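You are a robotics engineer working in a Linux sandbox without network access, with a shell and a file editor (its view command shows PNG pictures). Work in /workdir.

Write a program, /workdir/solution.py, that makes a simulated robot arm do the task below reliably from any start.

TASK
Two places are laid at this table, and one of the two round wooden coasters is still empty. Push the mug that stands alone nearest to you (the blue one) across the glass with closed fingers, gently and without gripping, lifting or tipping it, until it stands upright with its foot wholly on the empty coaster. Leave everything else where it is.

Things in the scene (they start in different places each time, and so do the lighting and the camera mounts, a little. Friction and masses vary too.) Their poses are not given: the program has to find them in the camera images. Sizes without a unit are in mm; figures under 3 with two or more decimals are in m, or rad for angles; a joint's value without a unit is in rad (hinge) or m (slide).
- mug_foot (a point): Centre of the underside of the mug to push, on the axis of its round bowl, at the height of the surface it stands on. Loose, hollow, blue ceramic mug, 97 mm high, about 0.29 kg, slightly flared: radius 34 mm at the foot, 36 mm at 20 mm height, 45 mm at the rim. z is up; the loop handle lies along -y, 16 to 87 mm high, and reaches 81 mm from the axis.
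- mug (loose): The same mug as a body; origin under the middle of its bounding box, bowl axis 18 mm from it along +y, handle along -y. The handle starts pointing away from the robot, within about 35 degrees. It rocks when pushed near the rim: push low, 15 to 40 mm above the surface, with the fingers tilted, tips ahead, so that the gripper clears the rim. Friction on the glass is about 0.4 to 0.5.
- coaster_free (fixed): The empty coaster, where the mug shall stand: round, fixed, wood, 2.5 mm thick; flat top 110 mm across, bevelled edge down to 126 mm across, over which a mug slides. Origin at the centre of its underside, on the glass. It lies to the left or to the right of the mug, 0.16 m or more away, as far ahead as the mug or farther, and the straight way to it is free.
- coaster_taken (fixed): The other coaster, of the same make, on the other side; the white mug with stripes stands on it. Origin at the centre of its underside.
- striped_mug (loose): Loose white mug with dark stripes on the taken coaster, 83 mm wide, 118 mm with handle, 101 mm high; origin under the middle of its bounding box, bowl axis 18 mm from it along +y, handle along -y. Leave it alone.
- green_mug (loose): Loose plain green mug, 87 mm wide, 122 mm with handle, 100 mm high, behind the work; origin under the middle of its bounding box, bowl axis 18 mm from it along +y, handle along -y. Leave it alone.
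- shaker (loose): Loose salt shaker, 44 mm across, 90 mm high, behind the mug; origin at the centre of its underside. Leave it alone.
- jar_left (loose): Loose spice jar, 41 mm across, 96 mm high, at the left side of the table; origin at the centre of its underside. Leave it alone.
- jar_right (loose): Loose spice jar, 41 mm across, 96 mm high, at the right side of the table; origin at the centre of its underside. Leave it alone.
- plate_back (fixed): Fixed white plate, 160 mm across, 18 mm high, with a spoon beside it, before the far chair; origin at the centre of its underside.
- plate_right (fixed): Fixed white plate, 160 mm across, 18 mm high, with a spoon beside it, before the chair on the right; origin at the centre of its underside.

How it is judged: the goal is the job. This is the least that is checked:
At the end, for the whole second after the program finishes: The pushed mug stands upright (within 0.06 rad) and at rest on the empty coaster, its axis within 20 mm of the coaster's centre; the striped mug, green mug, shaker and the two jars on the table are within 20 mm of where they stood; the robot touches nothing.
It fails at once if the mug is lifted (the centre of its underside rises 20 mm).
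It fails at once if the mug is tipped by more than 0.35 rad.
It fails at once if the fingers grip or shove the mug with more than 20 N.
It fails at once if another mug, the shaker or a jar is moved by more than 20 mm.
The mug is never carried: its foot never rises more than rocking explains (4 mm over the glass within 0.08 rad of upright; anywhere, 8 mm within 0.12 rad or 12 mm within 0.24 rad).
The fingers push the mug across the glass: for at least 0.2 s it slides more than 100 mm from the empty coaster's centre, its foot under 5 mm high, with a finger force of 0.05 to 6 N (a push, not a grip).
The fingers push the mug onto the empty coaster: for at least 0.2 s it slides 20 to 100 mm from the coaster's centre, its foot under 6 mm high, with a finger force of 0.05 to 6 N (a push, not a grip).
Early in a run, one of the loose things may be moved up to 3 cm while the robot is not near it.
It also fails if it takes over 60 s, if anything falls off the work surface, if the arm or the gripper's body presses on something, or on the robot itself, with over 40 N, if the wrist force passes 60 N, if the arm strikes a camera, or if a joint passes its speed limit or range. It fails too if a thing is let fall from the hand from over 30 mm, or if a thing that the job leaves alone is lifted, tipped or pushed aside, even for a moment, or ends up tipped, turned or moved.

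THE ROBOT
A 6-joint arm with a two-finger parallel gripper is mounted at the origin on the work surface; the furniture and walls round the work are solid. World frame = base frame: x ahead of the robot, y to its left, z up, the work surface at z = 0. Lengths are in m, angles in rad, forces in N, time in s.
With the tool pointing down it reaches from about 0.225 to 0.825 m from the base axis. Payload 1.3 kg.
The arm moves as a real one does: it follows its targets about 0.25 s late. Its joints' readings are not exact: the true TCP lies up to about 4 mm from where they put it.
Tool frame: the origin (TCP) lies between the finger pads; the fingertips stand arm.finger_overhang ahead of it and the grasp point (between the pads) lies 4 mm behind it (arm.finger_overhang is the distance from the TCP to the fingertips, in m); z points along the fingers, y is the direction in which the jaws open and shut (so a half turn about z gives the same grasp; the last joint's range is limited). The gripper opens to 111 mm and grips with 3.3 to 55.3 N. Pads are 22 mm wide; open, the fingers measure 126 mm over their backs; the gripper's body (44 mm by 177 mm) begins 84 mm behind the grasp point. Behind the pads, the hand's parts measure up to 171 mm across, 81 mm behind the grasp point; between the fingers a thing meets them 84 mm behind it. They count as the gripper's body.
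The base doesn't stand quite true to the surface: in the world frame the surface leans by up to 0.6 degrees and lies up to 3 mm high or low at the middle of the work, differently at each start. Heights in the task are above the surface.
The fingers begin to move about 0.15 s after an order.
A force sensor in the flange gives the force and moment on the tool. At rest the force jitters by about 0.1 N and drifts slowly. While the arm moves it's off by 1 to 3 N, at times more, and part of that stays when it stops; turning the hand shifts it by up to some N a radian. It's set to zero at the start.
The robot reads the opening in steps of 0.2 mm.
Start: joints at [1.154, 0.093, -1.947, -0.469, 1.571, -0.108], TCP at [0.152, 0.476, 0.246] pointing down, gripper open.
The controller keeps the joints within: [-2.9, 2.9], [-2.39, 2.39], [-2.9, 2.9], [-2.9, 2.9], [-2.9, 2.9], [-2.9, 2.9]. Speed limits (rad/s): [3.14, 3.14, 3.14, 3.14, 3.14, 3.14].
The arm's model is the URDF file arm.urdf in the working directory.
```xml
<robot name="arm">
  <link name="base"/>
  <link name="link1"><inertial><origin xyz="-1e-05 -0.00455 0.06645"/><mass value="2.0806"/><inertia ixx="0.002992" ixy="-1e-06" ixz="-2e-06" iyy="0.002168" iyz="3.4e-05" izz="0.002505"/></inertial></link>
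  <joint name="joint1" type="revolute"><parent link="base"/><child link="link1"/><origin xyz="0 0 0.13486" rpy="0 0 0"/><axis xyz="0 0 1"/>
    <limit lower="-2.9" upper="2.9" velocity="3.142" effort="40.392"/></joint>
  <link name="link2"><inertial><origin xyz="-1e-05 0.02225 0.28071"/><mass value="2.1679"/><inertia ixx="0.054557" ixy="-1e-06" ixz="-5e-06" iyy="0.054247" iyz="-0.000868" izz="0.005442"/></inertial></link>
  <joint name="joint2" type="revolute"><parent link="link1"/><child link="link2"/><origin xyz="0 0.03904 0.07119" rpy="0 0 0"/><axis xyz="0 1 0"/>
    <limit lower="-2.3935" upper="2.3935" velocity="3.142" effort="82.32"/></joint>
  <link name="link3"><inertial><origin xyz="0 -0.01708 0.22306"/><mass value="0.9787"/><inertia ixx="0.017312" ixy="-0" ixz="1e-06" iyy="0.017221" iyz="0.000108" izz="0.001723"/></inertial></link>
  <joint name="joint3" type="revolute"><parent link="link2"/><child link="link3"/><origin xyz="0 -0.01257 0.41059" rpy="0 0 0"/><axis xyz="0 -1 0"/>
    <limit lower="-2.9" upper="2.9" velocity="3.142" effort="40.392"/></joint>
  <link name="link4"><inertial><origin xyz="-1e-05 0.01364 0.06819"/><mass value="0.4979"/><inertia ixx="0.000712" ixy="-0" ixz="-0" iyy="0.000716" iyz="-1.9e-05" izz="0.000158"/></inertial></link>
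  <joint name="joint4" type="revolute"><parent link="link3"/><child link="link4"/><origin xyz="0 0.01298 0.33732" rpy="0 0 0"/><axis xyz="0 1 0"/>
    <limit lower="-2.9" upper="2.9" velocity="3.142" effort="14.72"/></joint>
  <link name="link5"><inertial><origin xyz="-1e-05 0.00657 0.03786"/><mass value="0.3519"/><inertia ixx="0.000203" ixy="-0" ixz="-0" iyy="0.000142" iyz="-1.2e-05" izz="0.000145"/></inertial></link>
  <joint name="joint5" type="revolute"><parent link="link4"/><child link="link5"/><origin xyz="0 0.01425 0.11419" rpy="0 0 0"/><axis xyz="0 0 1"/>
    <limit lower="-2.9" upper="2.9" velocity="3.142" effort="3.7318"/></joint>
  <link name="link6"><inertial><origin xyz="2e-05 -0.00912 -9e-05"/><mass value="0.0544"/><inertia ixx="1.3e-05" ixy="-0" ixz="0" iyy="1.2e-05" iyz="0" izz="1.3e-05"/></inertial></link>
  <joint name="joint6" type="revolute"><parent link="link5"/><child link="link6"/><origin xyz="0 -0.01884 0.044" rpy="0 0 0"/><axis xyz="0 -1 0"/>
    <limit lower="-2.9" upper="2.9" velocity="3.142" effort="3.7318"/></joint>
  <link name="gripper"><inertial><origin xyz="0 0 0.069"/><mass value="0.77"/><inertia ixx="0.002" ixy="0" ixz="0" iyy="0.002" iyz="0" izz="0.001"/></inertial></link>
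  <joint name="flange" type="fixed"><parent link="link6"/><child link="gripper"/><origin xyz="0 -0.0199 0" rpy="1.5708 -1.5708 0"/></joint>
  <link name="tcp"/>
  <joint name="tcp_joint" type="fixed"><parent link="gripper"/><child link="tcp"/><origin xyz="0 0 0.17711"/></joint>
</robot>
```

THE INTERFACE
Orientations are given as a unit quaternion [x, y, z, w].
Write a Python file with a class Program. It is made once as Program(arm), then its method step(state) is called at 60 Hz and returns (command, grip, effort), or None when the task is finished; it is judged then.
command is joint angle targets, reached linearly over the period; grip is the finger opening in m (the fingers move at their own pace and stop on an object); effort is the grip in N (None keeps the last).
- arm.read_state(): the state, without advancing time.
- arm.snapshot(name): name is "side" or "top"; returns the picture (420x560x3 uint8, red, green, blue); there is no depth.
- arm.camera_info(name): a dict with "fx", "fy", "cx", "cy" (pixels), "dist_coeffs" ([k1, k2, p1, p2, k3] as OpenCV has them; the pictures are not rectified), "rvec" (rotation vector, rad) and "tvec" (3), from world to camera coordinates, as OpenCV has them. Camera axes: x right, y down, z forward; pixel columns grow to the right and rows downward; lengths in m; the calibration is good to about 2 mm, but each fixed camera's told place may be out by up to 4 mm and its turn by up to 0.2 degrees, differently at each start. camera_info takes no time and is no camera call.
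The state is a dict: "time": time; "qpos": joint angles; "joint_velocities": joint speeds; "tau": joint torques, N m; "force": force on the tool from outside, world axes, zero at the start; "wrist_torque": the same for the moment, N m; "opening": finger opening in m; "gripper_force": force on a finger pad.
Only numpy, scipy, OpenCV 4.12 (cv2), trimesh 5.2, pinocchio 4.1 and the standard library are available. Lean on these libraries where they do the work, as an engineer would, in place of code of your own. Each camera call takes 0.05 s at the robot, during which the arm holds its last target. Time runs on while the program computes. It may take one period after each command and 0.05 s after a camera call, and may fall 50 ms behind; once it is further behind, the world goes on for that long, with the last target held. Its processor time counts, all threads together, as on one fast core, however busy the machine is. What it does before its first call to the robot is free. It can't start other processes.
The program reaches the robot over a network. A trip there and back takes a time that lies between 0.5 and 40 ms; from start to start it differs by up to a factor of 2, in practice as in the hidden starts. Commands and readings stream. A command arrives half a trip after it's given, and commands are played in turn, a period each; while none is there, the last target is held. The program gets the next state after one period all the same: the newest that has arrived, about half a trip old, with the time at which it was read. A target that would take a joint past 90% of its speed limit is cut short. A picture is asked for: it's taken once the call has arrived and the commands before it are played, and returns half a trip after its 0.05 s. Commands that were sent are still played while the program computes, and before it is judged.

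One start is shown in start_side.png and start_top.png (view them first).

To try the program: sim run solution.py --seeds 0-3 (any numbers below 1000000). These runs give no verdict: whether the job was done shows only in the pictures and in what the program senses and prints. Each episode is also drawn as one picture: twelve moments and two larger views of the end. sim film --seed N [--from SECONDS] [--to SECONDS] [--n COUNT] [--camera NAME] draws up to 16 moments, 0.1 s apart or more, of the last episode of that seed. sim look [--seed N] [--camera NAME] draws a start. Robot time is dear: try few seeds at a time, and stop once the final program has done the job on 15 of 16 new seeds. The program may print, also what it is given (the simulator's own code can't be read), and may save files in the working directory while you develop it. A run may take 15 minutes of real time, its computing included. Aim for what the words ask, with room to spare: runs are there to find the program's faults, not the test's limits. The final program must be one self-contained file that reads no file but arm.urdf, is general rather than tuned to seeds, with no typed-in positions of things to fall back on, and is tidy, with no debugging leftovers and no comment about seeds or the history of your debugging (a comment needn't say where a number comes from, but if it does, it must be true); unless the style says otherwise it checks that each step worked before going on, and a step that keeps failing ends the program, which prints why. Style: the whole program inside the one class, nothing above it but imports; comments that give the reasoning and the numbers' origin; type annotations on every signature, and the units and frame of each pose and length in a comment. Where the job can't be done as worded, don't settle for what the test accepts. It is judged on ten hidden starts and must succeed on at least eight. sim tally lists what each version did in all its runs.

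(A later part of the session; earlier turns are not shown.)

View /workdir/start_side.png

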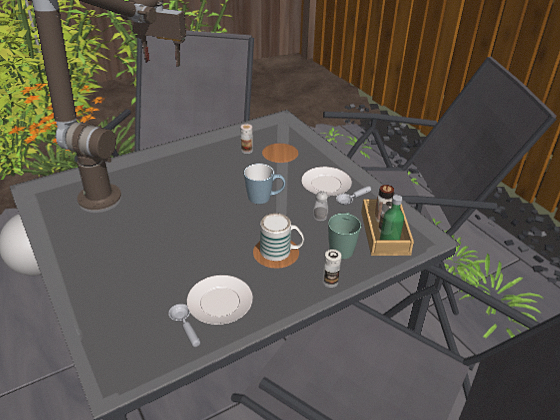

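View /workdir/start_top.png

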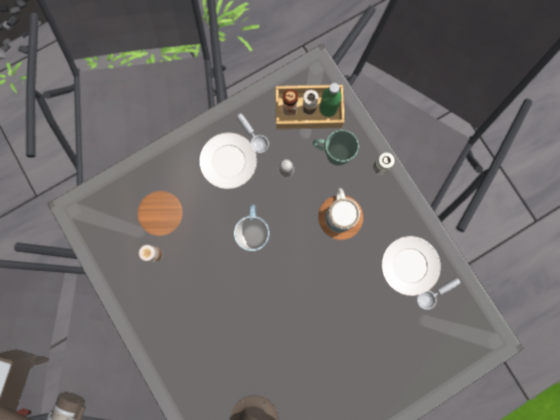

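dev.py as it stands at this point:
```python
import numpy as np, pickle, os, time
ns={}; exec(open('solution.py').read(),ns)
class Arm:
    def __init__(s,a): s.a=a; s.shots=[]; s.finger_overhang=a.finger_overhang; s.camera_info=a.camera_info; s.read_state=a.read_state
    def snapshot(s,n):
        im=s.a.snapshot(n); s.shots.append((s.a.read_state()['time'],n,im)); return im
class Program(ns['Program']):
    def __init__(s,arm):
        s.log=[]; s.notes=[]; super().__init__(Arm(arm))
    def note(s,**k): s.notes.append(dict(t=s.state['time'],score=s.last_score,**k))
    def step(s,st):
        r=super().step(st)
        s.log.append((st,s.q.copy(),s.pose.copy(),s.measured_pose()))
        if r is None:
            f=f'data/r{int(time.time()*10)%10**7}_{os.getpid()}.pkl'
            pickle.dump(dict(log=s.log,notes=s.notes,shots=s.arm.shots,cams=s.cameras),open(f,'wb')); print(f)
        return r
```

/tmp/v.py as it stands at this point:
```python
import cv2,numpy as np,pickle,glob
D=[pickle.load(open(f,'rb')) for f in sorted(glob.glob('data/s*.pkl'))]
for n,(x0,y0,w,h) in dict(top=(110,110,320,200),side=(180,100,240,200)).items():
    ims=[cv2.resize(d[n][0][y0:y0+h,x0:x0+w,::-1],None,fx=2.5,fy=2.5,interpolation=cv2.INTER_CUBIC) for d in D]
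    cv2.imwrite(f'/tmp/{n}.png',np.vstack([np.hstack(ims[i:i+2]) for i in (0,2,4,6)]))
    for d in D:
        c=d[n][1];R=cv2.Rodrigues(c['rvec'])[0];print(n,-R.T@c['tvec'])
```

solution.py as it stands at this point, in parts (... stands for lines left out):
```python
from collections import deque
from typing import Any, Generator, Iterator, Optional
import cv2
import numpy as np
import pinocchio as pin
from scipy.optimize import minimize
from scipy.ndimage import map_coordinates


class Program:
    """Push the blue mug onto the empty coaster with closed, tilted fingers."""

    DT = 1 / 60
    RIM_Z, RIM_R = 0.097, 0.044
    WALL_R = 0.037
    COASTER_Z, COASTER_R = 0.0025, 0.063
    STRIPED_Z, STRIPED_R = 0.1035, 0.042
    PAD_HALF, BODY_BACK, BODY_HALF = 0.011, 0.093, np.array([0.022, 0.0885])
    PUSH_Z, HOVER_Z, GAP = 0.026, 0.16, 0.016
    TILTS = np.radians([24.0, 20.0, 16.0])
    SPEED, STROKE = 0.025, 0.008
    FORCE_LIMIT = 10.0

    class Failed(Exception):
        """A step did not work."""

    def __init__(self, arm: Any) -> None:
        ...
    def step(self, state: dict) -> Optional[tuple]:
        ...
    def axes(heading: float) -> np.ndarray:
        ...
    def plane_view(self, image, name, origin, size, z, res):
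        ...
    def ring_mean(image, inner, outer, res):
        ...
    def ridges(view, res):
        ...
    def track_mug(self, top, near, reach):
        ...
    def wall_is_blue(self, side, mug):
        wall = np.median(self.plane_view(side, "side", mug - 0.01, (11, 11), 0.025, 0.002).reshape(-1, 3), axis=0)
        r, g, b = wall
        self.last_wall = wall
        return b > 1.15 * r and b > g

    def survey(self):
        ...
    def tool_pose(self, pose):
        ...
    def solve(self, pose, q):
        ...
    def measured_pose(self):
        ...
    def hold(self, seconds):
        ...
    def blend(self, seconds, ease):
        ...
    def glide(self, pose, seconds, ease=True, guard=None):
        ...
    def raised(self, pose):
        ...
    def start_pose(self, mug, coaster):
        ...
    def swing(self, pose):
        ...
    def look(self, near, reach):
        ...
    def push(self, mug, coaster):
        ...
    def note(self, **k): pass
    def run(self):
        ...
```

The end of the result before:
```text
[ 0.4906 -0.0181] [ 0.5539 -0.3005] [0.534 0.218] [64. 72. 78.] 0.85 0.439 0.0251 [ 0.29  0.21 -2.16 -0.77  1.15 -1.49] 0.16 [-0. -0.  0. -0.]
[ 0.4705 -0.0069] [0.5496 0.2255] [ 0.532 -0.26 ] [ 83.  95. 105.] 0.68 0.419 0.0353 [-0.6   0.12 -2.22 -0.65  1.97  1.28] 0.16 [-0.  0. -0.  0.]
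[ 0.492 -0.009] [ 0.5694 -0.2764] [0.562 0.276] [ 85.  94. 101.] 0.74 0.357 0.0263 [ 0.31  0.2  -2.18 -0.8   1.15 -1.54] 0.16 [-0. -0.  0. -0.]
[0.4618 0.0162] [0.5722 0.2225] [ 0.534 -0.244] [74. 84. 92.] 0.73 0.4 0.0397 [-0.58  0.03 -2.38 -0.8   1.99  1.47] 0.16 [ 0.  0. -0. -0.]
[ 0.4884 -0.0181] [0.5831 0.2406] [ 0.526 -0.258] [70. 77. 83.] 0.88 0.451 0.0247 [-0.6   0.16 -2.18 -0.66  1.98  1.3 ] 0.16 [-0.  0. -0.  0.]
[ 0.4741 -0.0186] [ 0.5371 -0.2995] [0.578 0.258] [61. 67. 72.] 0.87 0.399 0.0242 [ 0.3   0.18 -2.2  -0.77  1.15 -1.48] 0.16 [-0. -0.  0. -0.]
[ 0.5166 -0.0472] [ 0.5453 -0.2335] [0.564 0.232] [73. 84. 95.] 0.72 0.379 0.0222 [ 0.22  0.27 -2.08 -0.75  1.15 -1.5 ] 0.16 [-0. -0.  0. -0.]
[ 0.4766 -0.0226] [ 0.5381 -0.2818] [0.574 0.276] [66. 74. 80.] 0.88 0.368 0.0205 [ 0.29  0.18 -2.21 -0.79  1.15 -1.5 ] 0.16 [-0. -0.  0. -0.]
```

```bash
cd /workdir; sed -i 's/b > 1.15 \* r/b > 1.08 * r/' solution.py; sim run dev.py --seeds 0,2 || sim run dev.py --seeds 1-2
```

```text
seed 0: ran (25.54 s, 0.45 s of it while the program computed)
  peaks (forces smoothed over 0.04 s; joint_speed as a share of its limit): {'wrist_N': 1.68, 'joint_speed': 0.29}
  printed:
    final error [-1.37041569  1.42835904]
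    data/r2162306_1193.pkl
seed 2: ran (24.69 s, 0.33 s of it while the program computed)
  peaks (forces smoothed over 0.04 s; joint_speed as a share of its limit): {'wrist_N': 1.99, 'joint_speed': 0.29}
  printed:
    final error [0.37006831 1.02460637]
    data/r2162438_1194.pkl
seed 0 drawn, picture: /workdir/pics/film_10_0.png
seed 2 drawn, picture: /workdir/pics/film_10_2.png
2 run
```

View /workdir/pics/film_10_0.png

```bash
cd /workdir; cat > /tmp/an.py <<'E'
import sys,pickle,numpy as np,cv2
rows=[]
for f in sys.argv[1:]:
    d=pickle.load(open(f,'rb'));print(f,d['notes'][0])
    T=np.array([l[0]['time'] for l in d['log']]);F=np.array([l[0]['force'] for l in d['log']])
    for n in d['notes'][1:]:
        if 'to_go' not in n: print(n);continue
        i=np.searchsorted(T,n['t'])
        print(f"{n['t']:5.2f} sc{n['score']:.2f}",' '.join(f"{k} {n[k]*1e3:6.1f}" for k in('to_go','across','reach','offset','pending')),f"veer {n['veer']:.2f} z {n['hand'][2]*1e3:.1f} hd {n['hand'][3]:.2f}",F[i-12:i].mean(0).round(1))
    S=[s for s in d['shots'] if s[1]=='top'];ims=[]
    for k in np.linspace(1,len(S)-1,6).astype(int): ims.append(cv2.resize(S[k][2][130:290,110:400,::-1],None,fx=2,fy=2,interpolation=cv2.INTER_CUBIC))
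    rows+= [np.hstack(ims[:3]),np.hstack(ims[3:])]
cv2.imwrite('/tmp/a.png',np.vstack(rows))
E
python3 /tmp/an.py data/r*.pkl
```

View /tmp/a.png

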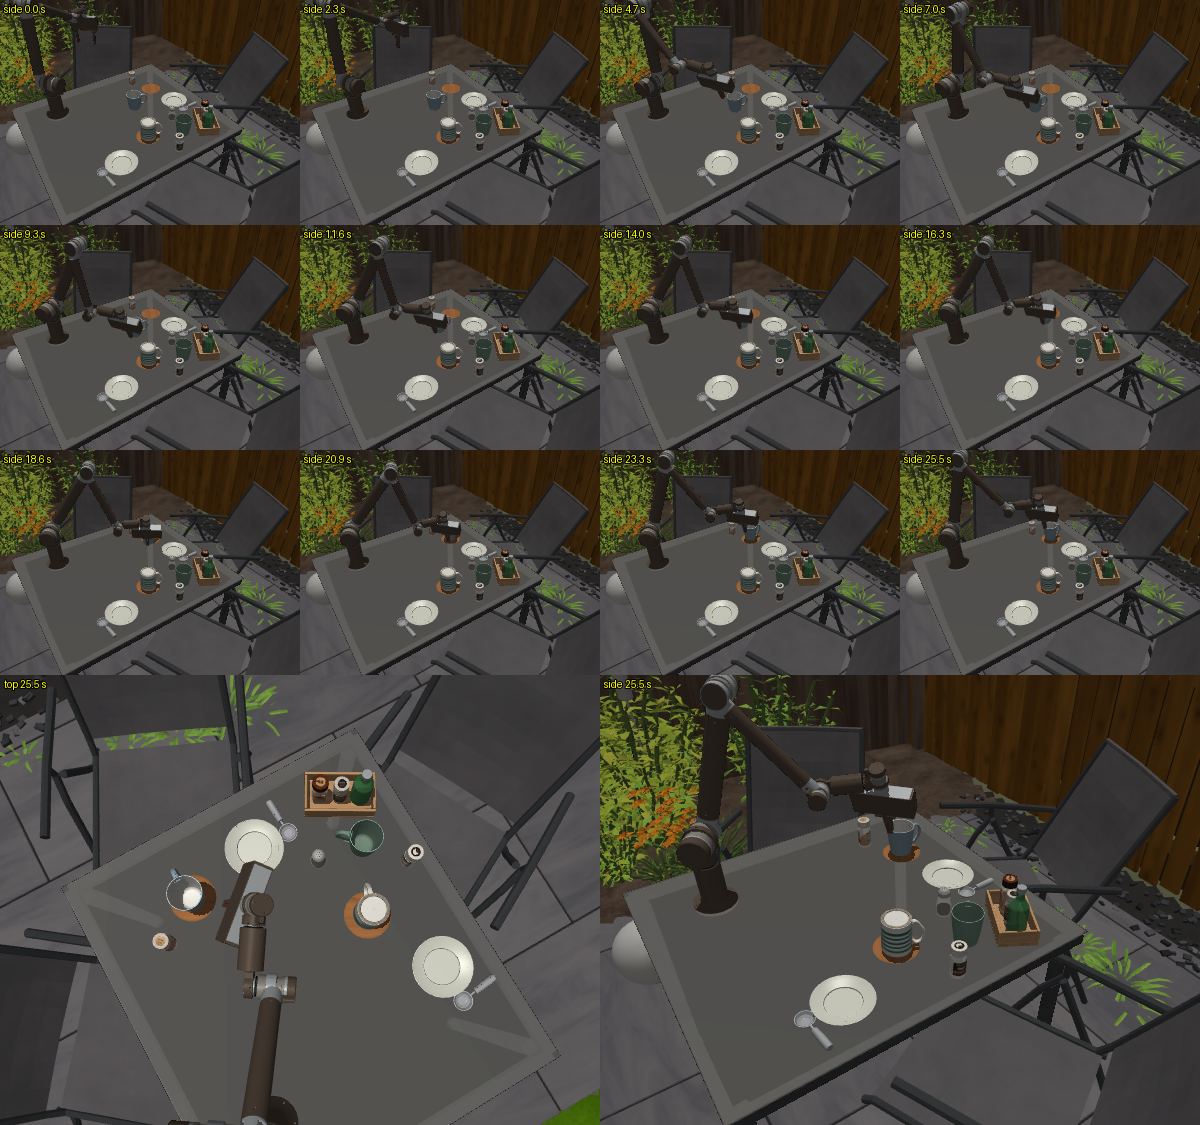

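```text
data/r2162306_1193.pkl {'t': 1.0, 'score': 0.08588027954101562, 'mug': array([0.46179723, 0.01615013]), 'coaster': array([0.57217959, 0.22249042]), 'striped': array([ 0.534, -0.244]), 'wall': array([65., 78., 74.])}
 8.59 sc0.73 to_go  247.8 across   -0.0 reach   53.0 offset    0.0 pending    0.0 veer 0.00 z 26.1 hd 1.12 [-2.9 -9.4 -1.4]
 8.97 sc0.73 to_go  247.8 across   -0.0 reach   49.1 offset   -0.6 pending    4.1 veer 0.00 z 25.8 hd 1.12 [-2.6 -9.2 -1.9]
 9.33 sc0.73 to_go  247.8 across   -0.0 reach   41.6 offset   -1.9 pending    4.5 veer 0.00 z 25.3 hd 1.12 [-2.8 -9.4 -1.9]
 9.70 sc0.78 to_go  246.9 across    0.5 reach   37.8 offset   -0.1 pending    7.9 veer 0.00 z 25.5 hd 1.12 [ -3.1 -10.   -2.3]
10.07 sc0.76 to_go  236.8 across    1.3 reach   37.0 offset   -1.5 pending    4.9 veer -0.05 z 25.8 hd 1.12 [ -3.5 -10.1  -2.5]
10.43 sc0.73 to_go  227.8 across    2.5 reach   37.3 offset   -1.5 pending    4.4 veer -0.06 z 26.1 hd 1.16 [ -3.3 -10.2  -2.7]
10.80 sc0.76 to_go  220.2 across    2.2 reach   37.1 offset   -1.4 pending    4.5 veer -0.02 z 25.2 hd 1.20 [ -2.7 -10.5  -1. ]
11.17 sc0.70 to_go  211.7 across    2.7 reach   37.3 offset    0.4 pending    4.2 veer -0.01 z 27.9 hd 1.19 [ -2.7 -10.2  -3.6]
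11.53 sc0.69 to_go  203.7 across    3.0 reach   37.5 offset   -0.2 pending    4.5 veer -0.07 z 26.8 hd 1.17 [ -3.2 -10.2  -2.2]
11.91 sc0.70 to_go  196.3 across    2.4 reach   37.0 offset   -1.2 pending    4.5 veer -0.05 z 25.4 hd 1.20 [ -2.6 -10.5  -1.6]
12.28 sc0.67 to_go  188.4 across    2.6 reach   37.0 offset   -1.2 pending    4.7 veer -0.05 z 25.5 hd 1.21 [ -2.5 -10.1  -2.3]
12.64 sc0.70 to_go  180.4 across    2.4 reach   36.9 offset   -1.3 pending    4.6 veer -0.06 z 25.7 hd 1.20 [-2.6 -9.6 -2.6]
13.01 sc0.64 to_go  172.3 across    2.9 reach   37.0 offset   -1.5 pending    4.6 veer -0.08 z 25.8 hd 1.21 [ -2.5 -10.1  -2.8]
13.38 sc0.66 to_go  164.1 across    3.5 reach   37.0 offset   -1.2 pending    4.5 veer -0.09 z 26.5 hd 1.23 [ -2.9 -10.3  -3.1]
13.74 sc0.63 to_go  155.9 across    3.6 reach   37.2 offset   -1.1 pending    4.5 veer -0.09 z 26.4 hd 1.25 [ -2.7 -10.3  -2. ]
14.11 sc0.67 to_go  148.2 across    3.2 reach   37.0 offset   -0.8 pending    4.6 veer -0.07 z 26.0 hd 1.25 [-3.2 -9.9 -1.2]
14.47 sc0.67 to_go  140.5 across    2.6 reach   36.8 offset   -0.5 pending    4.6 veer -0.06 z 25.5 hd 1.24 [ -2.6 -10.5  -1.8]
14.85 sc0.64 to_go  132.4 across    2.5 reach   36.7 offset   -0.6 pending    4.4 veer -0.09 z 25.7 hd 1.23 [ -2.5 -10.2  -2.8]
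15.22 sc0.66 to_go  124.4 across    3.0 reach   36.7 offset   -0.5 pending    4.5 veer -0.11 z 26.4 hd 1.23 [ -3.3 -10.   -2.8]
15.58 sc0.63 to_go  116.4 across    3.4 reach   36.8 offset   -0.8 pending    4.6 veer -0.12 z 26.4 hd 1.25 [ -3.  -10.4  -2.4]
15.95 sc0.65 to_go  108.5 across    3.3 reach   36.7 offset   -0.7 pending    4.7 veer -0.10 z 26.1 hd 1.27 [ -2.5 -10.   -1.6]
16.32 sc0.65 to_go  100.6 across    2.7 reach   36.6 offset   -0.8 pending    4.5 veer -0.10 z 25.5 hd 1.27 [ -2.4 -10.4  -1.5]
16.68 sc0.65 to_go   92.7 across    2.3 reach   36.8 offset   -0.4 pending    4.8 veer -0.09 z 25.5 hd 1.26 [ -2.3 -10.   -2.3]
17.05 sc0.65 to_go   87.1 across    6.4 reach   33.4 offset   -4.5 pending    4.4 veer -0.34 z 25.8 hd 1.25 [ -2.5 -11.2  -2.5]
17.42 sc0.65 to_go   79.2 across    6.3 reach   33.4 offset   -1.6 pending    4.0 veer -0.20 z 26.6 hd 1.29 [ -2.7 -10.2  -3.1]
17.79 sc0.63 to_go   71.9 across    8.1 reach   32.6 offset   -2.1 pending    4.4 veer -0.23 z 26.4 hd 1.36 [-2.9 -9.8 -2.4]
18.16 sc0.64 to_go   64.9 across    8.0 reach   31.7 offset   -2.3 pending    4.5 veer -0.20 z 25.8 hd 1.43 [ -1.9 -10.4  -1.2]
18.52 sc0.61 to_go   51.8 across    5.8 reach   36.4 offset   -2.2 pending    3.9 veer -0.16 z 25.9 hd 1.45 [ -1.4 -10.8  -1.3]
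18.89 sc0.62 to_go   44.4 across    4.5 reach   36.5 offset   -0.4 pending    4.3 veer -0.14 z 25.8 hd 1.42 [ -1.7 -10.   -2.2]
19.26 sc0.61 to_go   35.6 across    3.7 reach   37.1 offset    1.0 pending    4.1 veer -0.15 z 27.0 hd 1.38 [ -1.8 -10.1  -2.9]
19.62 sc0.63 to_go   29.1 across    1.6 reach   36.8 offset    0.1 pending    4.9 veer -0.14 z 25.2 hd 1.36 [ -1.3 -10.2  -1.6]
19.99 sc0.61 to_go   21.4 across    0.5 reach   36.4 offset    1.5 pending    4.5 veer -0.11 z 25.5 hd 1.33 [ -2.2 -10.3  -2.7]
20.36 sc0.61 to_go   11.7 across   -0.3 reach   37.6 offset    2.6 pending    3.9 veer -0.12 z 27.2 hd 1.28 [ -2.  -10.3  -2.8]
20.73 sc0.60 to_go    4.8 across   -1.8 reach   37.8 offset    1.6 pending    4.9 veer -0.12 z 25.4 hd 1.24 [ -1.7 -10.3  -1.9]
data/r2162438_1194.pkl {'t': 1.0, 'score': 0.06305968761444092, 'mug': array([ 0.47054335, -0.00691458]), 'coaster': array([0.54963379, 0.22546612]), 'striped': array([ 0.532, -0.26 ]), 'wall': array([73., 89., 84.])}
 8.57 sc0.67 to_go  231.3 across   -0.0 reach   53.1 offset    0.1 pending    0.0 veer 0.00 z 26.1 hd 1.29 [-2.2  0.4  0.2]
 8.94 sc0.67 to_go  231.2 across   -0.0 reach   49.3 offset    0.1 pending    4.2 veer 0.00 z 26.0 hd 1.29 [-1.8 -0.1 -0. ]
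 9.31 sc0.67 to_go  231.2 across   -0.0 reach   41.6 offset    0.0 pending    4.5 veer 0.00 z 26.0 hd 1.29 [-2.2 -0.2 -0.4]
 9.68 sc0.64 to_go  230.7 across    0.0 reach   38.5 offset    1.4 pending    8.9 veer 0.00 z 25.9 hd 1.28 [-3.1 -0.7  0.5]
10.04 sc0.69 to_go  219.3 across   -0.1 reach   37.8 offset    0.1 pending    4.9 veer -0.02 z 25.9 hd 1.29 [-2.5 -1.  -0.3]
10.42 sc0.67 to_go  210.5 across   -0.7 reach   38.0 offset   -1.1 pending    4.1 veer -0.01 z 25.1 hd 1.30 [-2.2 -1.1  0.4]
10.78 sc0.69 to_go  203.0 across   -0.6 reach   38.0 offset    0.2 pending    4.7 veer 0.01 z 25.6 hd 1.30 [-2.1 -0.3 -0.5]
11.15 sc0.67 to_go  194.7 across    0.5 reach   38.2 offset    0.3 pending    4.6 veer -0.04 z 26.8 hd 1.28 [-2.4 -0.7 -0.6]
11.52 sc0.67 to_go  186.7 across   -0.6 reach   37.9 offset   -1.6 pending    4.4 veer -0.02 z 25.2 hd 1.30 [-2.6 -0.9  0.8]
11.88 sc0.68 to_go  178.7 across   -0.0 reach   38.1 offset   -0.7 pending    4.5 veer -0.01 z 25.5 hd 1.32 [-2.1 -0.7 -0. ]
12.26 sc0.67 to_go  170.9 across    0.6 reach   37.7 offset    0.0 pending    4.4 veer -0.03 z 26.6 hd 1.30 [-2.1 -0.4 -1.1]
12.62 sc0.65 to_go  162.9 across   -0.1 reach   37.8 offset   -1.7 pending    4.6 veer -0.03 z 25.4 hd 1.31 [-2.2 -1.   0.5]
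12.99 sc0.66 to_go  155.0 across   -0.2 reach   37.7 offset   -0.8 pending    4.5 veer 0.00 z 25.5 hd 1.32 [-2.7 -0.5  0.2]
13.36 sc0.68 to_go  147.0 across   -0.2 reach   37.7 offset    1.5 pending    4.5 veer 0.03 z 26.6 hd 1.30 [-2.7 -0.4 -0.4]
13.72 sc0.68 to_go  138.7 across    0.2 reach   38.0 offset    0.8 pending    4.5 veer -0.03 z 26.7 hd 1.27 [-2.2 -0.4  0.1]
14.09 sc0.63 to_go  131.5 across   -0.7 reach   37.8 offset   -1.1 pending    5.0 veer -0.02 z 24.9 hd 1.29 [-2.4 -0.6  0.3]
14.47 sc0.65 to_go  123.6 across   -0.2 reach   37.2 offset   -1.2 pending    4.6 veer -0.02 z 25.2 hd 1.31 [-2.4 -0.4 -0.6]
14.83 sc0.70 to_go  115.3 across   -0.3 reach   37.6 offset   -1.0 pending    4.6 veer -0.01 z 25.5 hd 1.30 [-2.3 -0.2 -0.7]
15.20 sc0.69 to_go  107.1 across    0.3 reach   37.6 offset   -1.2 pending    4.4 veer -0.04 z 26.0 hd 1.30 [-3.1 -0.  -0.7]
15.57 sc0.67 to_go   98.7 across    1.4 reach   37.8 offset   -1.1 pending    4.4 veer -0.06 z 26.7 hd 1.31 [-2.6 -0.1 -0.2]
15.93 sc0.70 to_go   91.2 across    1.7 reach   38.1 offset   -0.6 pending    5.2 veer -0.03 z 26.4 hd 1.35 [-2.8 -0.3  0.6]
16.30 sc0.70 to_go   85.5 across    3.1 reach   34.8 offset   -3.0 pending    4.3 veer -0.13 z 25.3 hd 1.36 [-2.4 -1.5  0.8]
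16.68 sc0.70 to_go   77.6 across    3.9 reach   34.6 offset   -2.4 pending    4.3 veer -0.11 z 25.6 hd 1.39 [-2.7 -0.6 -0.5]
17.04 sc0.70 to_go   69.9 across    5.6 reach   34.3 offset   -3.3 pending    4.5 veer -0.16 z 26.4 hd 1.44 [-2.8 -1.1 -0.5]
17.41 sc0.70 to_go   62.1 across    6.8 reach   33.8 offset   -3.8 pending    4.5 veer -0.19 z 26.2 hd 1.48 [-2.9 -0.6 -0.2]
17.77 sc0.71 to_go   49.7 across    5.7 reach   37.8 offset   -3.5 pending    4.0 veer -0.12 z 25.9 hd 1.55 [-2.5 -1.4  0.7]
18.14 sc0.74 to_go   42.3 across    4.8 reach   37.6 offset   -1.5 pending    4.4 veer -0.08 z 26.0 hd 1.55 [-2.4 -1.1  0.4]
18.52 sc0.71 to_go   34.0 across    3.9 reach   37.9 offset    0.2 pending    4.2 veer -0.09 z 26.9 hd 1.51 [-2.3 -0.5  0.2]
18.88 sc0.74 to_go   26.5 across    2.1 reach   38.0 offset    0.0 pending    4.6 veer -0.08 z 25.6 hd 1.48 [-2.  -0.7  0.6]
19.25 sc0.76 to_go   18.9 across    1.3 reach   37.5 offset    1.5 pending    4.5 veer -0.07 z 25.9 hd 1.45 [-2.7 -0.7 -0.4]
19.62 sc0.70 to_go   10.3 across    0.8 reach   38.1 offset    1.1 pending    4.4 veer -0.11 z 26.3 hd 1.41 [-2.3 -0.6 -0.7]
19.98 sc0.71 to_go    3.8 across    0.0 reach   38.3 offset   -0.7 pending    3.9 veer -0.13 z 25.1 hd 1.40 [-2.2 -0.6  0.1]
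```

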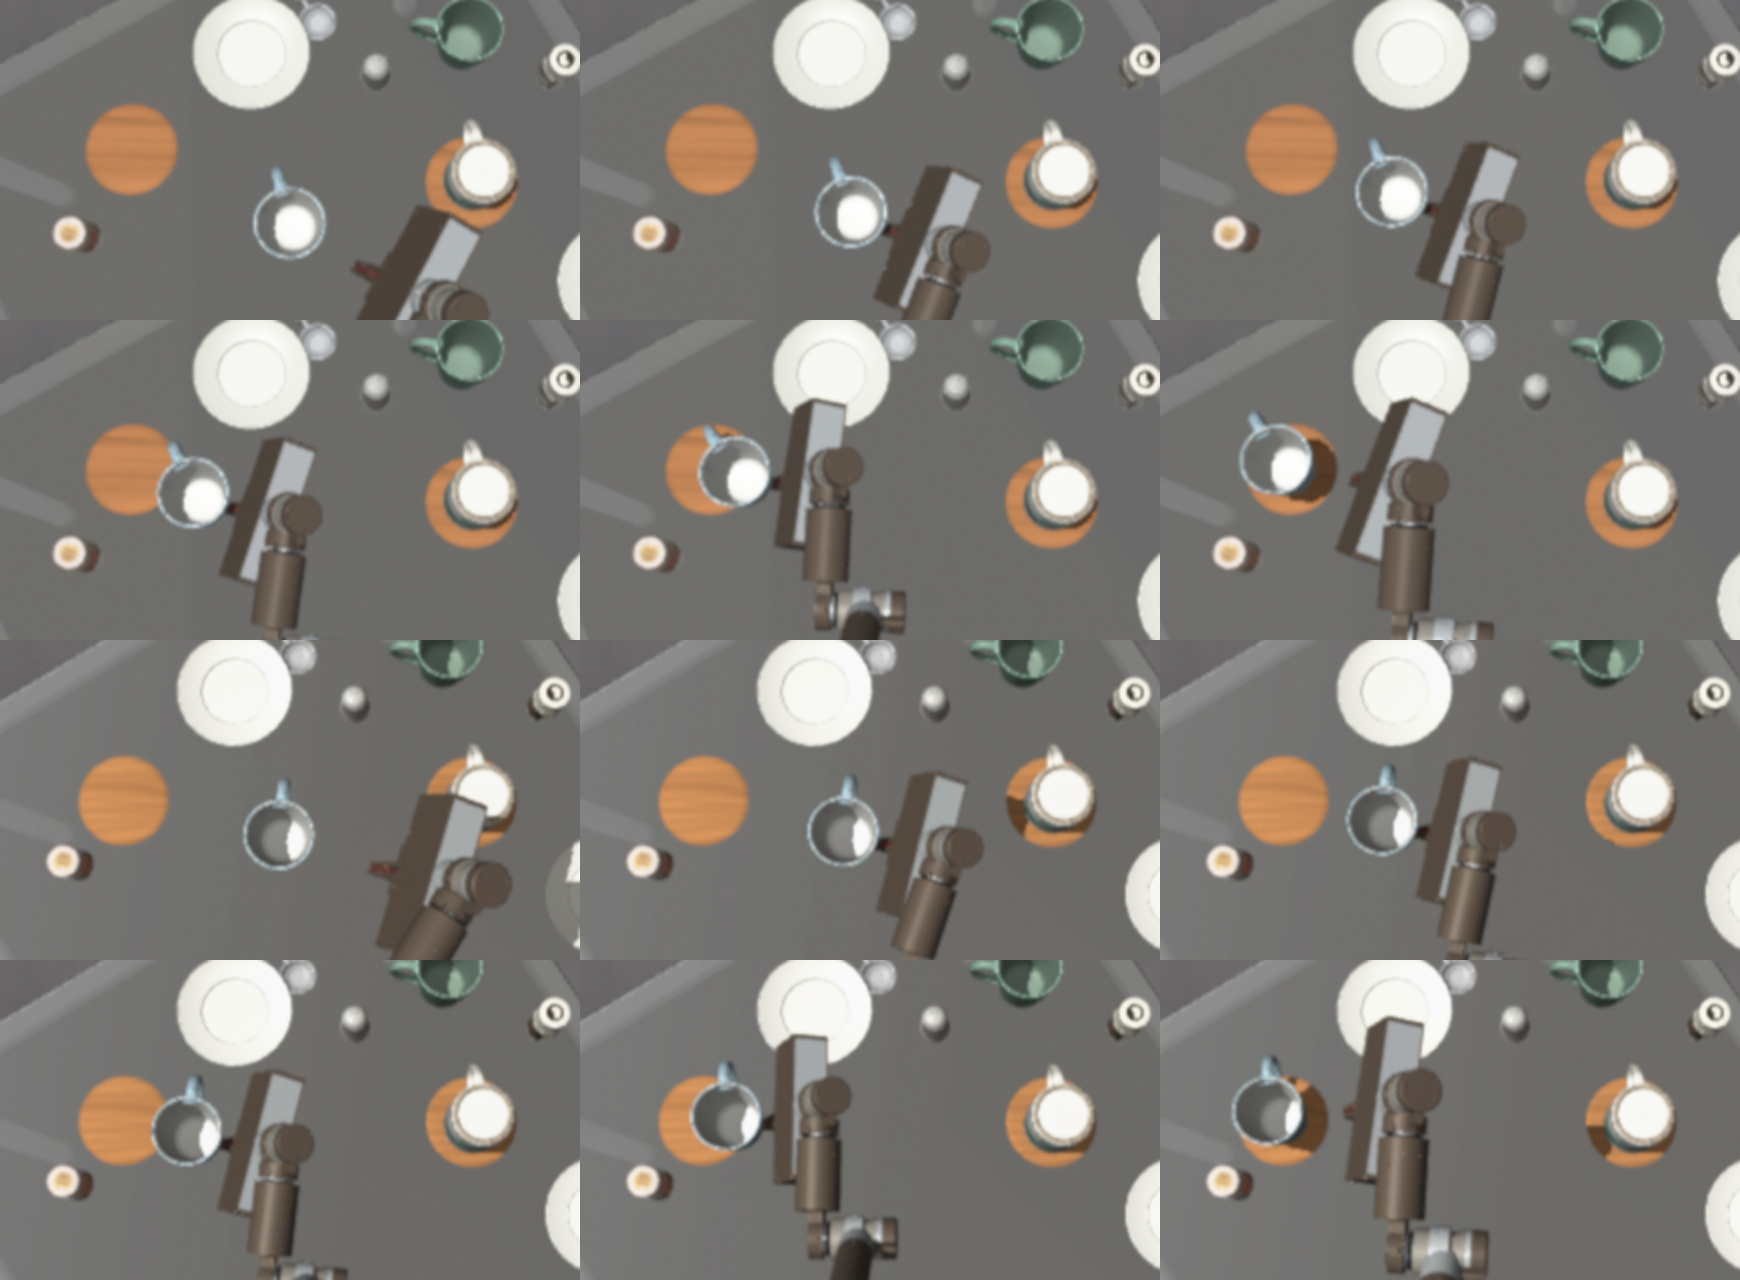

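```bash
cd /workdir; cat > solution.py <<'E'
from collections import deque
from typing import Any, Iterator, Optional

import cv2
import numpy as np
import pinocchio as pin


class Program:
    """Push the blue mug onto the empty coaster with closed, tilted fingers.

    A round mug slides off a narrow pusher unless it is steered, so the push is a chain of
    short strokes, each aimed anew from a top picture of the mug's rim. The same camera
    measures mug and coaster, so most of its calibration error cancels.

    Lengths are in m, angles in rad, forces in N and times in s. A place is (x, y) in the
    world frame. A hand pose is (x, y, z, heading) in the world frame: the middle of the
    fingertips' leading edge, and the way it faces, counted from +x towards +y.
    Motions are generators that yield one joint target (rad) per control period.
    """

    PERIOD = 1 / 60  # s

    # Sizes from the task (m); heights are above the glass.
    RIM_Z = 0.097
    RIM_R = 0.044  # middle of the lip, whose outside radius is 45 mm
    WALL_R = 0.037  # at the height of the push: 36 mm at 20 mm, flaring to 45 mm at the rim
    COASTER_Z = 0.0025
    COASTER_R = 0.063
    PAD_HALF = 0.011

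    # The push is in the middle of the advised 15 to 40 mm. At this height and tilt the
    # fingers pass 14 mm from the rim, and the lowest edge of the gripper's body is 109 mm
    # up, above every loose thing (the tallest, the striped mug, reaches 104 mm).
    PUSH_Z = 0.028  # m
    TILT = np.radians(18.0)  # from vertical, tips ahead
    HOVER_Z = 0.16  # m, fingertips well above all the loose things
    GAP = 0.016  # m from the wall on landing: more than camera (9 mm) and arm (4 mm) errors

    # Steering. A sideways error grows e-fold in roughly 60 mm, so a stroke is far shorter.
    STROKE = 0.008  # m
    SPEED = 0.025  # m/s, slow enough that the mug stops when the fingers do
    MAX_TURN = 0.09  # rad of heading per stroke
    DRAG = 0.4  # share of the fingers' sideways motion that a disc rolling on them follows
    VEER_SPAN = 0.03  # m of travel over which the mug's veer is averaged

    # Checks.
    ON_COASTER = 0.012  # m off centre; the foot is wholly on the flat top up to 55 - 34 mm
    FORCE_LIMIT = 8.0  # N; sliding takes about 1.5 N and the moving sensor is off by 1 to 3 N
    DEADLINE = 50.0  # s, which leaves time to withdraw within the 60 s
    TRIES = 3

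    class Failed(Exception):
        """A step did not work; the message says why."""

    def __init__(self, arm: Any) -> None:
        self.model = pin.buildModelFromUrdf("arm.urdf")
        self.data = self.model.createData()
        self.tcp = self.model.getFrameId("tcp")
        self.arm = arm
        self.cameras = {name: arm.camera_info(name) for name in ("top", "side")}
        self.state = arm.read_state()
        self.forces = deque(maxlen=6)  # last 0.1 s of wrist force (N, world axes)
        self.q = np.array(self.state["qpos"])  # joint target (rad)
        self.pose = np.zeros(4)  # commanded hand pose, set by swing()
        self.lead = 1.0  # +1 or -1: the side of the tool's x axis that faces the mug
        self.mug = np.zeros(2)  # place of the mug's axis, set by survey()
        self.coaster = np.zeros(2)  # place of the empty coaster, set by survey()
        self.script = self.run()

    def step(self, state: dict) -> Optional[tuple[np.ndarray, float, float]]:
        """Return the next joint target (rad), with the fingers shut (0 m) lightly (5 N)."""
        self.state = state
        self.forces.append(state["force"])
        q = next(self.script, None)
        return None if q is None else (q, 0.0, 5.0)

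    # ---------------------------------------------------------------- the job

    def run(self) -> Iterator[np.ndarray]:
        """Do the job and print how it ended."""
        try:
            yield from self.close_fingers()
            yield from self.find_things()
            yield from self.swing(self.raised(self.landing()))
            yield from self.deliver()
            print(f"Done: the mug stands {1000 * self.miss():.1f} mm from the coaster's centre.")
        except self.Failed as why:
            print(f"Stopped: {why}.")

    def close_fingers(self) -> Iterator[np.ndarray]:
        """Wait until the fingers, which step() orders shut, are less than 3 mm apart."""
        while self.state["opening"] > 0.003:
            if self.state["time"] > 5.0:
                raise self.Failed("the fingers do not close")
            yield self.q

    def find_things(self) -> Iterator[np.ndarray]:
        """Survey the table while the arm is still out of the cameras' way."""
        for tries_left in reversed(range(self.TRIES)):
            try:
                self.survey()
                return
            except self.Failed:
                if not tries_left:
                    raise
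                yield from self.hold(0.5)

    def deliver(self) -> Iterator[np.ndarray]:
        """Land, push and withdraw, until the mug is seen standing on the coaster."""
        first_heading = self.pose[3]
        for _ in range(self.TRIES):
            self.look(0.045)  # wide, as the mug may have been moved by 30 mm
            landing = self.landing()
            # Only the side that the mug came from is known to be free of handle and things.
            if np.cos(landing[3] - first_heading) < np.cos(np.radians(40)):
                raise self.Failed("the mug would have to be pushed from an unchecked side")
            try:
                yield from self.land(landing)
                yield from self.push()
            except self.Failed as why:
                print(f"Push broken off: {why}.")
            yield from self.withdraw()
            self.look(0.045)
            if self.miss() < self.ON_COASTER:
                return
            if self.state["time"] > self.DEADLINE - 8.0:  # no time to land and push again
                break
        raise self.Failed(f"the mug is still {1000 * self.miss():.0f} mm from the coaster's centre")

    def land(self, landing: np.ndarray) -> Iterator[np.ndarray]:
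        """Lower the hand along its fingers to the hand pose `landing`."""
        yield from self.glide(self.raised(landing), 0.6)
        yield from self.settle()
        yield from self.glide(landing, 2.5, tare=self.force())
        yield from self.settle()

    def push(self) -> Iterator[np.ndarray]:
        """Steer the mug, stroke by stroke, until it is level with the coaster's centre."""
        line = self.pose[3]  # heading of the straight way
        tare = self.force()
        veer = 0.0  # rad by which the mug moves left of where the fingers face
        last_mug, last_tip = self.mug, self.pose[:2]
        while self.state["time"] < self.DEADLINE:
            self.look(0.02)
            hand = self.measured_pose()
            axes = self.axes(hand[3])
            # All in m, ahead and to the left: along the way, then along the hand's heading.
            to_go, across = self.axes(line) @ (self.coaster - self.mug)
            reach, offset = axes @ (self.mug - hand[:2])
            moved, strayed = axes @ (self.mug - last_mug)
            dragged = axes[1] @ (hand[:2] - last_tip)
            pending = axes[0] @ (self.pose[:2] - hand[:2])  # ordered, but the arm is late
            last_mug, last_tip = self.mug, hand[:2]

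            if abs(offset) > 0.02:
                raise self.Failed("the mug is slipping off the fingers")
            if not self.WALL_R - 0.02 < reach < self.WALL_R + self.GAP + 0.008:
                raise self.Failed("the rim is not where an upright mug at the fingers has it")

            stroke = min(self.STROKE, to_go - pending)
            if stroke < 0.001:
                yield from self.hold(0.6)  # the arm catches up
                return

            # The handle's weight, the bevel and the camera-to-arm error all make the mug veer.
            # Learn that from the sideways motion which the fingers' drag does not explain.
            if moved > 0.003:
                unexplained = (strayed - self.DRAG * dragged) / (1 - self.DRAG) - veer * moved
                veer = np.clip(veer + unexplained / self.VEER_SPAN, -0.5, 0.5)

            # Aim at the straight way 40 to 80 mm on: a nearer aim would swing the hand about.
            aim = line + np.arctan2(across, np.clip(to_go, 0.04, 0.08))
            turn = np.clip(aim - veer - self.pose[3], -self.MAX_TURN, self.MAX_TURN)
            heading = self.pose[3] + turn
            # End the stroke behind where the mug will be. Take out only 60% of the offset,
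            # because moving the fingers sideways drags the mug along.
            next_mug = self.mug + (pending + stroke) * self.axes(heading + veer)[0]
            tip = next_mug - np.array([reach, 0.4 * offset]) @ self.axes(heading)
            target = np.array([*tip, self.PUSH_Z, heading])
            yield from self.glide(target, self.STROKE / self.SPEED, ease=False, tare=tare)
        raise self.Failed("time is running out")

    def withdraw(self) -> Iterator[np.ndarray]:
        """Back off level, so as not to rub up the mug's wall, then rise along the fingers."""
        back = self.GAP * self.axes(self.pose[3])[0]
        yield from self.glide(self.pose - [*back, 0, 0], 0.7)
        yield from self.glide(self.raised(self.pose), 1.5)
        yield from self.settle()

    def miss(self) -> float:
        """Distance (m) from the mug's axis to the coaster's centre, as last seen."""
        return float(np.linalg.norm(self.coaster - self.mug))

    def landing(self) -> np.ndarray:
        """Hand pose just behind the mug, facing the coaster."""
        way = self.coaster - self.mug
        heading = np.arctan2(way[1], way[0])
        tip = self.mug - (self.WALL_R + self.GAP) * self.axes(heading)[0]
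        return np.array([*tip, self.PUSH_Z, heading])

    def raised(self, pose: np.ndarray) -> np.ndarray:
        """The hand pose `pose`, drawn back along the fingers up to the hovering height."""
        rise = self.HOVER_Z - pose[2]
        back = rise * np.tan(self.TILT) * self.axes(pose[3])[0]
        return pose + [*-back, rise, 0]

    @staticmethod
    def axes(heading: float) -> np.ndarray:
        """Rows: the world (x, y) unit vectors ahead and to the left for a heading (rad)."""
        c, s = np.cos(heading), np.sin(heading)
        return np.array([[c, s], [-s, c]])

    # ----------------------------------------------------------------- vision

    def survey(self) -> None:
        """Find the empty coaster and the blue mug anywhere in reach ahead of the robot."""
        top, side = self.arm.snapshot("top"), self.arm.snapshot("side")
        origin, size, res = np.array([0.2, -0.6]), (325, 600), 0.002  # to x 0.85 m, y 0.6 m

        # The empty coaster is the one whole disc of wood colour with no wood around it.
        flat = self.plane_view(top, "top", origin, size, self.COASTER_Z, res)
        hsv = cv2.cvtColor(flat, cv2.COLOR_RGB2HSV)
        wood = cv2.inRange(hsv, (4, 80, 40), (22, 255, 255)) // 255
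        inside = self.ring_mean(wood, 0.0, self.COASTER_R - 0.003, res)
        around = self.ring_mean(wood, self.COASTER_R + 0.004, self.COASTER_R + 0.012, res)
        _, fit, _, (u, v) = cv2.minMaxLoc(inside - around)
        if fit < 0.85:
            raise self.Failed("no empty coaster is to be seen")
        _, labels, _, centroids = cv2.connectedComponentsWithStats(wood)
        self.coaster = origin + res * centroids[labels[v, u]]

        # From above, a mug is a thin bright ring; the side camera tells which one is blue.
        lines = self.thin_lines(self.plane_view(top, "top", origin, size, self.RIM_Z, res), res)
        rings = self.ring_mean(lines, self.RIM_R - res, self.RIM_R + res, res)
        glass = np.median(self.plane_view(side, "side", origin, size, 0.0, res), axis=(0, 1))
        blue_mugs = []
        for _ in range(4):  # three mugs, and one to spare
            pixel = cv2.minMaxLoc(rings)[3]
            cv2.circle(rings, pixel, round(self.RIM_R / res), 0, -1)
            place = self.find_rim(top, origin + res * np.array(pixel), 0.006)
            if place is not None and self.is_blue(side, place, glass):
                blue_mugs.append(place)
        if not blue_mugs:
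            raise self.Failed("no blue mug is to be seen")
        self.mug = min(blue_mugs, key=np.linalg.norm)

    def look(self, radius: float) -> None:
        """Find the mug again within `radius` (m) of its last place, with a state to match."""
        for _ in range(self.TRIES):
            top = self.arm.snapshot("top")
            self.state = self.arm.read_state()
            place = self.find_rim(top, self.mug, radius)
            if place is not None:
                self.mug = place
                return
        raise self.Failed("the mug's rim is not to be seen")

    def find_rim(self, top: np.ndarray, near: np.ndarray, radius: float) -> Optional[np.ndarray]:
        """Place of the rim's centre within `radius` (m) of the place `near`, if there is one."""
        res = 0.001  # m per pixel
        half = round((radius + self.RIM_R + 0.016) / res)  # room for the ring and its surround
        origin = near - half * res
        view = self.plane_view(top, "top", origin, (2 * half + 1, 2 * half + 1), self.RIM_Z, res)
        lines = self.thin_lines(view, res)
        score = (self.ring_mean(lines, self.RIM_R - 0.0015, self.RIM_R + 0.0015, res)
                 - self.ring_mean(lines, self.RIM_R + 0.005, self.RIM_R + 0.008, res))
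        allowed = cv2.circle(np.zeros(score.shape, np.uint8), (half, half), round(radius / res), 1, -1)
        _, best, _, (u, v) = cv2.minMaxLoc(score, allowed)
        if best < 0.25:  # a rim in full view scores about 0.6 to 0.9
            return None
        # The centroid of the peak's cap places it to a fraction of a pixel.
        cap = cv2.moments(np.maximum(score[v - 3:v + 4, u - 3:u + 4] - 0.7 * best, 0))
        return origin + res * (np.array([u, v]) - 3 + np.array([cap["m10"], cap["m01"]]) / cap["m00"])

    def is_blue(self, side: np.ndarray, place: np.ndarray, glass: np.ndarray) -> bool:
        """Whether the wall of a mug at `place` is blue; the grey glass gives the light's tint."""
        # The side camera's rays to a 20 mm patch inside the mug, 25 mm up, meet its near wall.
        patch = self.plane_view(side, "side", place - 0.01, (11, 11), 0.025, 0.002)
        red, green, blue = np.median(patch, axis=(0, 1)) / glass
        return bool(blue > 1.08 * red and blue > green)

    def plane_view(self, image: np.ndarray, camera: str, origin: np.ndarray,
                   size: tuple[int, int], z: float, res: float) -> np.ndarray:
        """Resample a picture on the level plane at world height z (m).

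        Pixel (column, row) of the result shows the place origin + res * (column, row),
        res being in m; size is (columns, rows).
        """
        cam = self.cameras[camera]
        matrix = np.array([[cam["fx"], 0, cam["cx"]], [0, cam["fy"], cam["cy"]], [0, 0, 1]])
        rot = cv2.Rodrigues(np.asarray(cam["rvec"]))[0]
        pixel_to_ray = np.column_stack([rot[:, :2] * res, rot @ [*origin, z] + cam["tvec"]])
        maps = cv2.initUndistortRectifyMap(matrix, np.asarray(cam["dist_coeffs"]),
                                           np.linalg.inv(pixel_to_ray), np.eye(3), size, cv2.CV_32FC1)
        return cv2.remap(image, *maps, cv2.INTER_CUBIC)

    @staticmethod
    def thin_lines(view: np.ndarray, res: float) -> np.ndarray:
        """Strength (0 to 1) of bright lines under 14 mm wide, in a view of `res` m per pixel.

        The blue channel is used, in which the lip stands out from both glass and wood.
        The strength is capped so that a glint cannot outweigh the rest of a ring.
        """
        width = 2 * int(0.007 / res) + 1
        disc = cv2.getStructuringElement(cv2.MORPH_ELLIPSE, (width, width))
        return np.minimum(cv2.morphologyEx(view[..., 2], cv2.MORPH_TOPHAT, disc) / 50.0, 1.0)

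    @staticmethod
    def ring_mean(view: np.ndarray, inner: float, outer: float, res: float) -> np.ndarray:
        """Mean of a view (`res` m per pixel) between two radii (m) round each pixel."""
        n = int(outer / res) + 1
        radii = np.hypot(*np.mgrid[-n:n + 1, -n:n + 1]) * res
        ring = ((radii >= inner) & (radii <= outer)).astype(np.float32)
        return cv2.filter2D(view.astype(np.float32), -1, ring / ring.sum(), borderType=cv2.BORDER_CONSTANT)

    # ----------------------------------------------------------------- motion

    def swing(self, pose: np.ndarray) -> Iterator[np.ndarray]:
        """Move in joint space from the high start to the hovering hand pose `pose`."""
        guess = np.array([np.arctan2(pose[1], pose[0]), *self.q[1:]])
        # Either edge of the fingers can lead: take the one that turns the last joint less.
        ends = {}
        for lead in (1.0, -1.0):
            self.lead = lead
            ends[lead] = self.solve(pose, guess)
        self.lead = min(ends, key=lambda lead: abs(ends[lead][5]))
        start, end = self.q, ends[self.lead]
        for share in self.shares(3.0, ease=True):
            self.q = start + share * (end - start)
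            yield self.q
        self.pose = pose
        yield from self.settle()

    def glide(self, pose: np.ndarray, seconds: float, ease: bool = True,
              tare: Optional[np.ndarray] = None) -> Iterator[np.ndarray]:
        """Move straight to a hand pose; fail if the force leaves `tare` (N, world axes) too far."""
        start = self.pose
        for share in self.shares(seconds, ease):
            between = start + share * (pose - start)
            self.q, self.pose = self.solve(between, self.q), between
            yield self.q
            if tare is not None and np.linalg.norm(self.force() - tare) > self.FORCE_LIMIT:
                raise self.Failed("the hand met more force than a sliding mug gives")

    def settle(self) -> Iterator[np.ndarray]:
        """Wait out the arm's lag, and check that the fingertips come within 5 mm of their target."""
        for _ in range(self.TRIES):
            yield from self.hold(0.5)
            if np.linalg.norm(self.measured_pose()[:3] - self.pose[:3]) < 0.005:
                return
        raise self.Failed("the arm does not reach its target")

    def hold(self, seconds: float) -> Iterator[np.ndarray]:
        """Keep the present target."""
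        for _ in range(round(seconds / self.PERIOD)):
            yield self.q

    def shares(self, seconds: float, ease: bool) -> np.ndarray:
        """Share of a move done after each period: even, or with a soft start and stop."""
        even = np.linspace(0, 1, round(seconds / self.PERIOD) + 1)[1:]
        return (1 - np.cos(np.pi * even)) / 2 if ease else even

    def force(self) -> np.ndarray:
        """Smoothed wrist force (N, world axes); its zero shifts, so only changes are of use."""
        return np.mean(self.forces, axis=0)

    def leading_edge(self) -> np.ndarray:
        """Middle of the fingertips' leading edge (m, tool frame)."""
        return np.array([self.lead * self.PAD_HALF, 0.0, self.arm.finger_overhang])

    def measured_pose(self) -> np.ndarray:
        """Hand pose according to the joint readings."""
        pin.framesForwardKinematics(self.model, self.data, np.asarray(self.state["qpos"]))
        tool = self.data.oMf[self.tcp]
        right = self.lead * tool.rotation[:, 1]
        return np.append(tool.act(self.leading_edge()), np.arctan2(right[0], -right[1]))

    def solve(self, pose: np.ndarray, q: np.ndarray) -> np.ndarray:
        """Joint angles (rad) for a hand pose, by Newton's method from the angles q."""
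        # The jaws' axis lies across the push, which keeps the long gripper body level.
        ahead, up = np.append(self.axes(pose[3])[0], 0.0), np.array([0.0, 0.0, 1.0])
        z = np.sin(self.TILT) * ahead - np.cos(self.TILT) * up
        x = self.lead * (np.cos(self.TILT) * ahead + np.sin(self.TILT) * up)
        rot = np.column_stack([x, np.cross(z, x), z])
        target = pin.SE3(rot, pose[:3] - rot @ self.leading_edge())
        for _ in range(60):
            pin.framesForwardKinematics(self.model, self.data, q)
            error = pin.log6(self.data.oMf[self.tcp].actInv(target)).vector
            if np.linalg.norm(error) < 1e-5:
                return q
            change = np.linalg.solve(pin.computeFrameJacobian(self.model, self.data, q, self.tcp), error)
            q = q + change * min(1.0, 0.3 / np.abs(change).max())  # short steps keep the posture
        raise self.Failed("a hand pose is out of reach")
E
python3 - <<'E'
import re
s=open('/workdir/solution.py').read()
# joint range check
s=s.replace('''            self.q, self.pose = self.solve(between, self.q), between
''','''            q = self.solve(between, self.q)
            if np.any(np.abs(q) > self.model.upperPositionLimit - 0.05):  # the ranges are symmetric
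                raise self.Failed("a joint is near the end of its range")
            self.q, self.pose = q, between
''')
open('/workdir/solution.py','w').write(s)
E
cat > dev.py <<'E'
import numpy as np, pickle, os, time
src=open('solution.py').read()
src=src.replace("            if abs(offset) > 0.02:","            self.note(mug=self.mug, hand=hand, to_go=to_go, across=across, reach=reach, offset=offset, pending=pending, veer=veer)\n            if abs(offset) > 0.02:")
src=src.replace("        if best < 0.25:","        self.last_score=best\n        if best < 0.25:")
ns={}; exec(src,ns)
class Arm:
    def __init__(s,a): s.a=a; s.shots=[]; s.finger_overhang=a.finger_overhang; s.camera_info=a.camera_info; s.read_state=a.read_state
    def snapshot(s,n):
        im=s.a.snapshot(n); s.shots.append((s.a.read_state()['time'],n,im)); return im
class Program(ns['Program']):
    def __init__(s,arm):
        s.log=[]; s.notes=[{}]; super().__init__(Arm(arm))
    def note(s,**k): s.notes.append(dict(t=s.state['time'],score=s.last_score,**k))
    def step(s,st):
        r=super().step(st)
        s.log.append((st,s.q.copy(),s.pose.copy(),s.measured_pose()))
        if r is None:
            f=f'data/r{int(time.time()*10)%10**7}_{os.getpid()}.pkl'
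            pickle.dump(dict(log=s.log,notes=s.notes,shots=s.arm.shots,cams=s.cameras),open(f,'wb')); print(f)
        return r
E
cat > /tmp/t.py <<'E'
import sys;sys.path.insert(0,'.')
import pickle,glob,numpy as np,time
from solution import Program
for f in sorted(glob.glob('data/s*.pkl')):
  d=pickle.load(open(f,'rb'));out=[]
  for gain in ([1,1,1],[.6,.6,.6],[1.35,1.35,1.35],[1.1,1,.88],[.9,1,1.12]):
    class A:
        finger_overhang=.008
        def snapshot(s,n):return (d[n][0]*np.array(gain)).clip(0,255).astype('u1')
        def camera_info(s,n):return d[n][1]
        def read_state(s):return dict(qpos=np.array([1.154,0.093,-1.947,-0.469,1.571,-0.108]),time=0)
    p=Program(A())
    try:p.survey();out.append(np.r_[p.mug,p.coaster])
    except Exception as e:print(gain,e)
  print(out[0].round(3),(np.ptp(out,axis=0)*1e3).round(1))
# joint ranges over the plausible workspace
Q=[]
for mx in(.41,.55):
 for my in(-.08,.06):
  for c in((.5,.3),(.6,.2),(.5,-.3),(.6,-.2),(.62,.3)):
    p=Program(A());p.mug=np.array([mx,my]);p.coaster=np.array(c);l=p.landing();z=[]
    for q in p.swing(p.raised(l)): p.state=dict(qpos=q);z.append(p.measured_pose()[2])
    Q+=list(p.glide(l,.3))+list(p.glide(np.r_[p.coaster-.037*p.axes(l[3])[0],l[2:]],.3));assert min(z)>.159
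print(np.min(Q,0).round(2),np.max(Q,0).round(2))
E
python3 /tmp/t.py; mkdir -p old; mv data/r*.pkl old/; sim run dev.py --seeds 3,5,6,7
```

```text
[ 0.491 -0.018  0.554 -0.301] [0.1 0.1 0.2 0.1]
[ 0.471 -0.007  0.55   0.225] [0.1 0.3 0.2 0.2]
[ 0.492 -0.009  0.569 -0.276] [0.3 0.3 0.1 0.2]
[0.462 0.016 0.572 0.222] [0.2 0.4 0.1 0.1]
[ 0.488 -0.018  0.583  0.241] [0.1 0.1 0.1 0.4]
[ 0.474 -0.019  0.537 -0.3  ] [0.2 0.1 0.1 0.1]
[ 0.517 -0.047  0.545 -0.233] [0.1 0.  0.1 0.1]
[ 0.477 -0.023  0.538 -0.282] [0.1 0.1 0.1 0.1]
[-0.77 -0.24 -2.84 -2.34  1.26 -2.32] [ 0.43  0.8  -1.66 -0.36  1.88  2.35]
seed 3: ran (27.07 s, 0.09 s of it while the program computed)
  peaks (forces smoothed over 0.04 s; joint_speed as a share of its limit): {'wrist_N': 1.93, 'joint_speed': 0.28}
  printed:
    Done: the mug stands 1.5 mm from the coaster's centre.
    data/r2165503_1290.pkl
seed 5: ran (35.71 s, 0.2 s of it while the program computed)
  peaks (forces smoothed over 0.04 s; joint_speed as a share of its limit): {'wrist_N': 1.29, 'joint_speed': 0.28}
  printed:
    Push broken off: the mug's rim is not to be seen.
    Done: the mug stands 1.8 mm from the coaster's centre.
    data/r2165671_1288.pkl
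seed 6: ran (23.16 s, 0.24 s of it while the program computed)
  peaks (forces smoothed over 0.04 s; joint_speed as a share of its limit): {'wrist_N': 1.95, 'joint_speed': 0.28}
  printed:
    Done: the mug stands 2.4 mm from the coaster's centre.
    data/r2165427_1291.pkl
seed 7: ran (26.77 s, 0.17 s of it while the program computed)
  peaks (forces smoothed over 0.04 s; joint_speed as a share of its limit): {'wrist_N': 2.02, 'joint_speed': 0.27}
  printed:
    Done: the mug stands 3.6 mm from the coaster's centre.
    data/r2165555_1294.pkl
seed 3 drawn, picture: /workdir/pics/film_14_3.png
seed 5 drawn, picture: /workdir/pics/film_14_5.png
seed 6 drawn, picture: /workdir/pics/film_14_6.png
seed 7 drawn, picture: /workdir/pics/film_14_7.png
4 run
```

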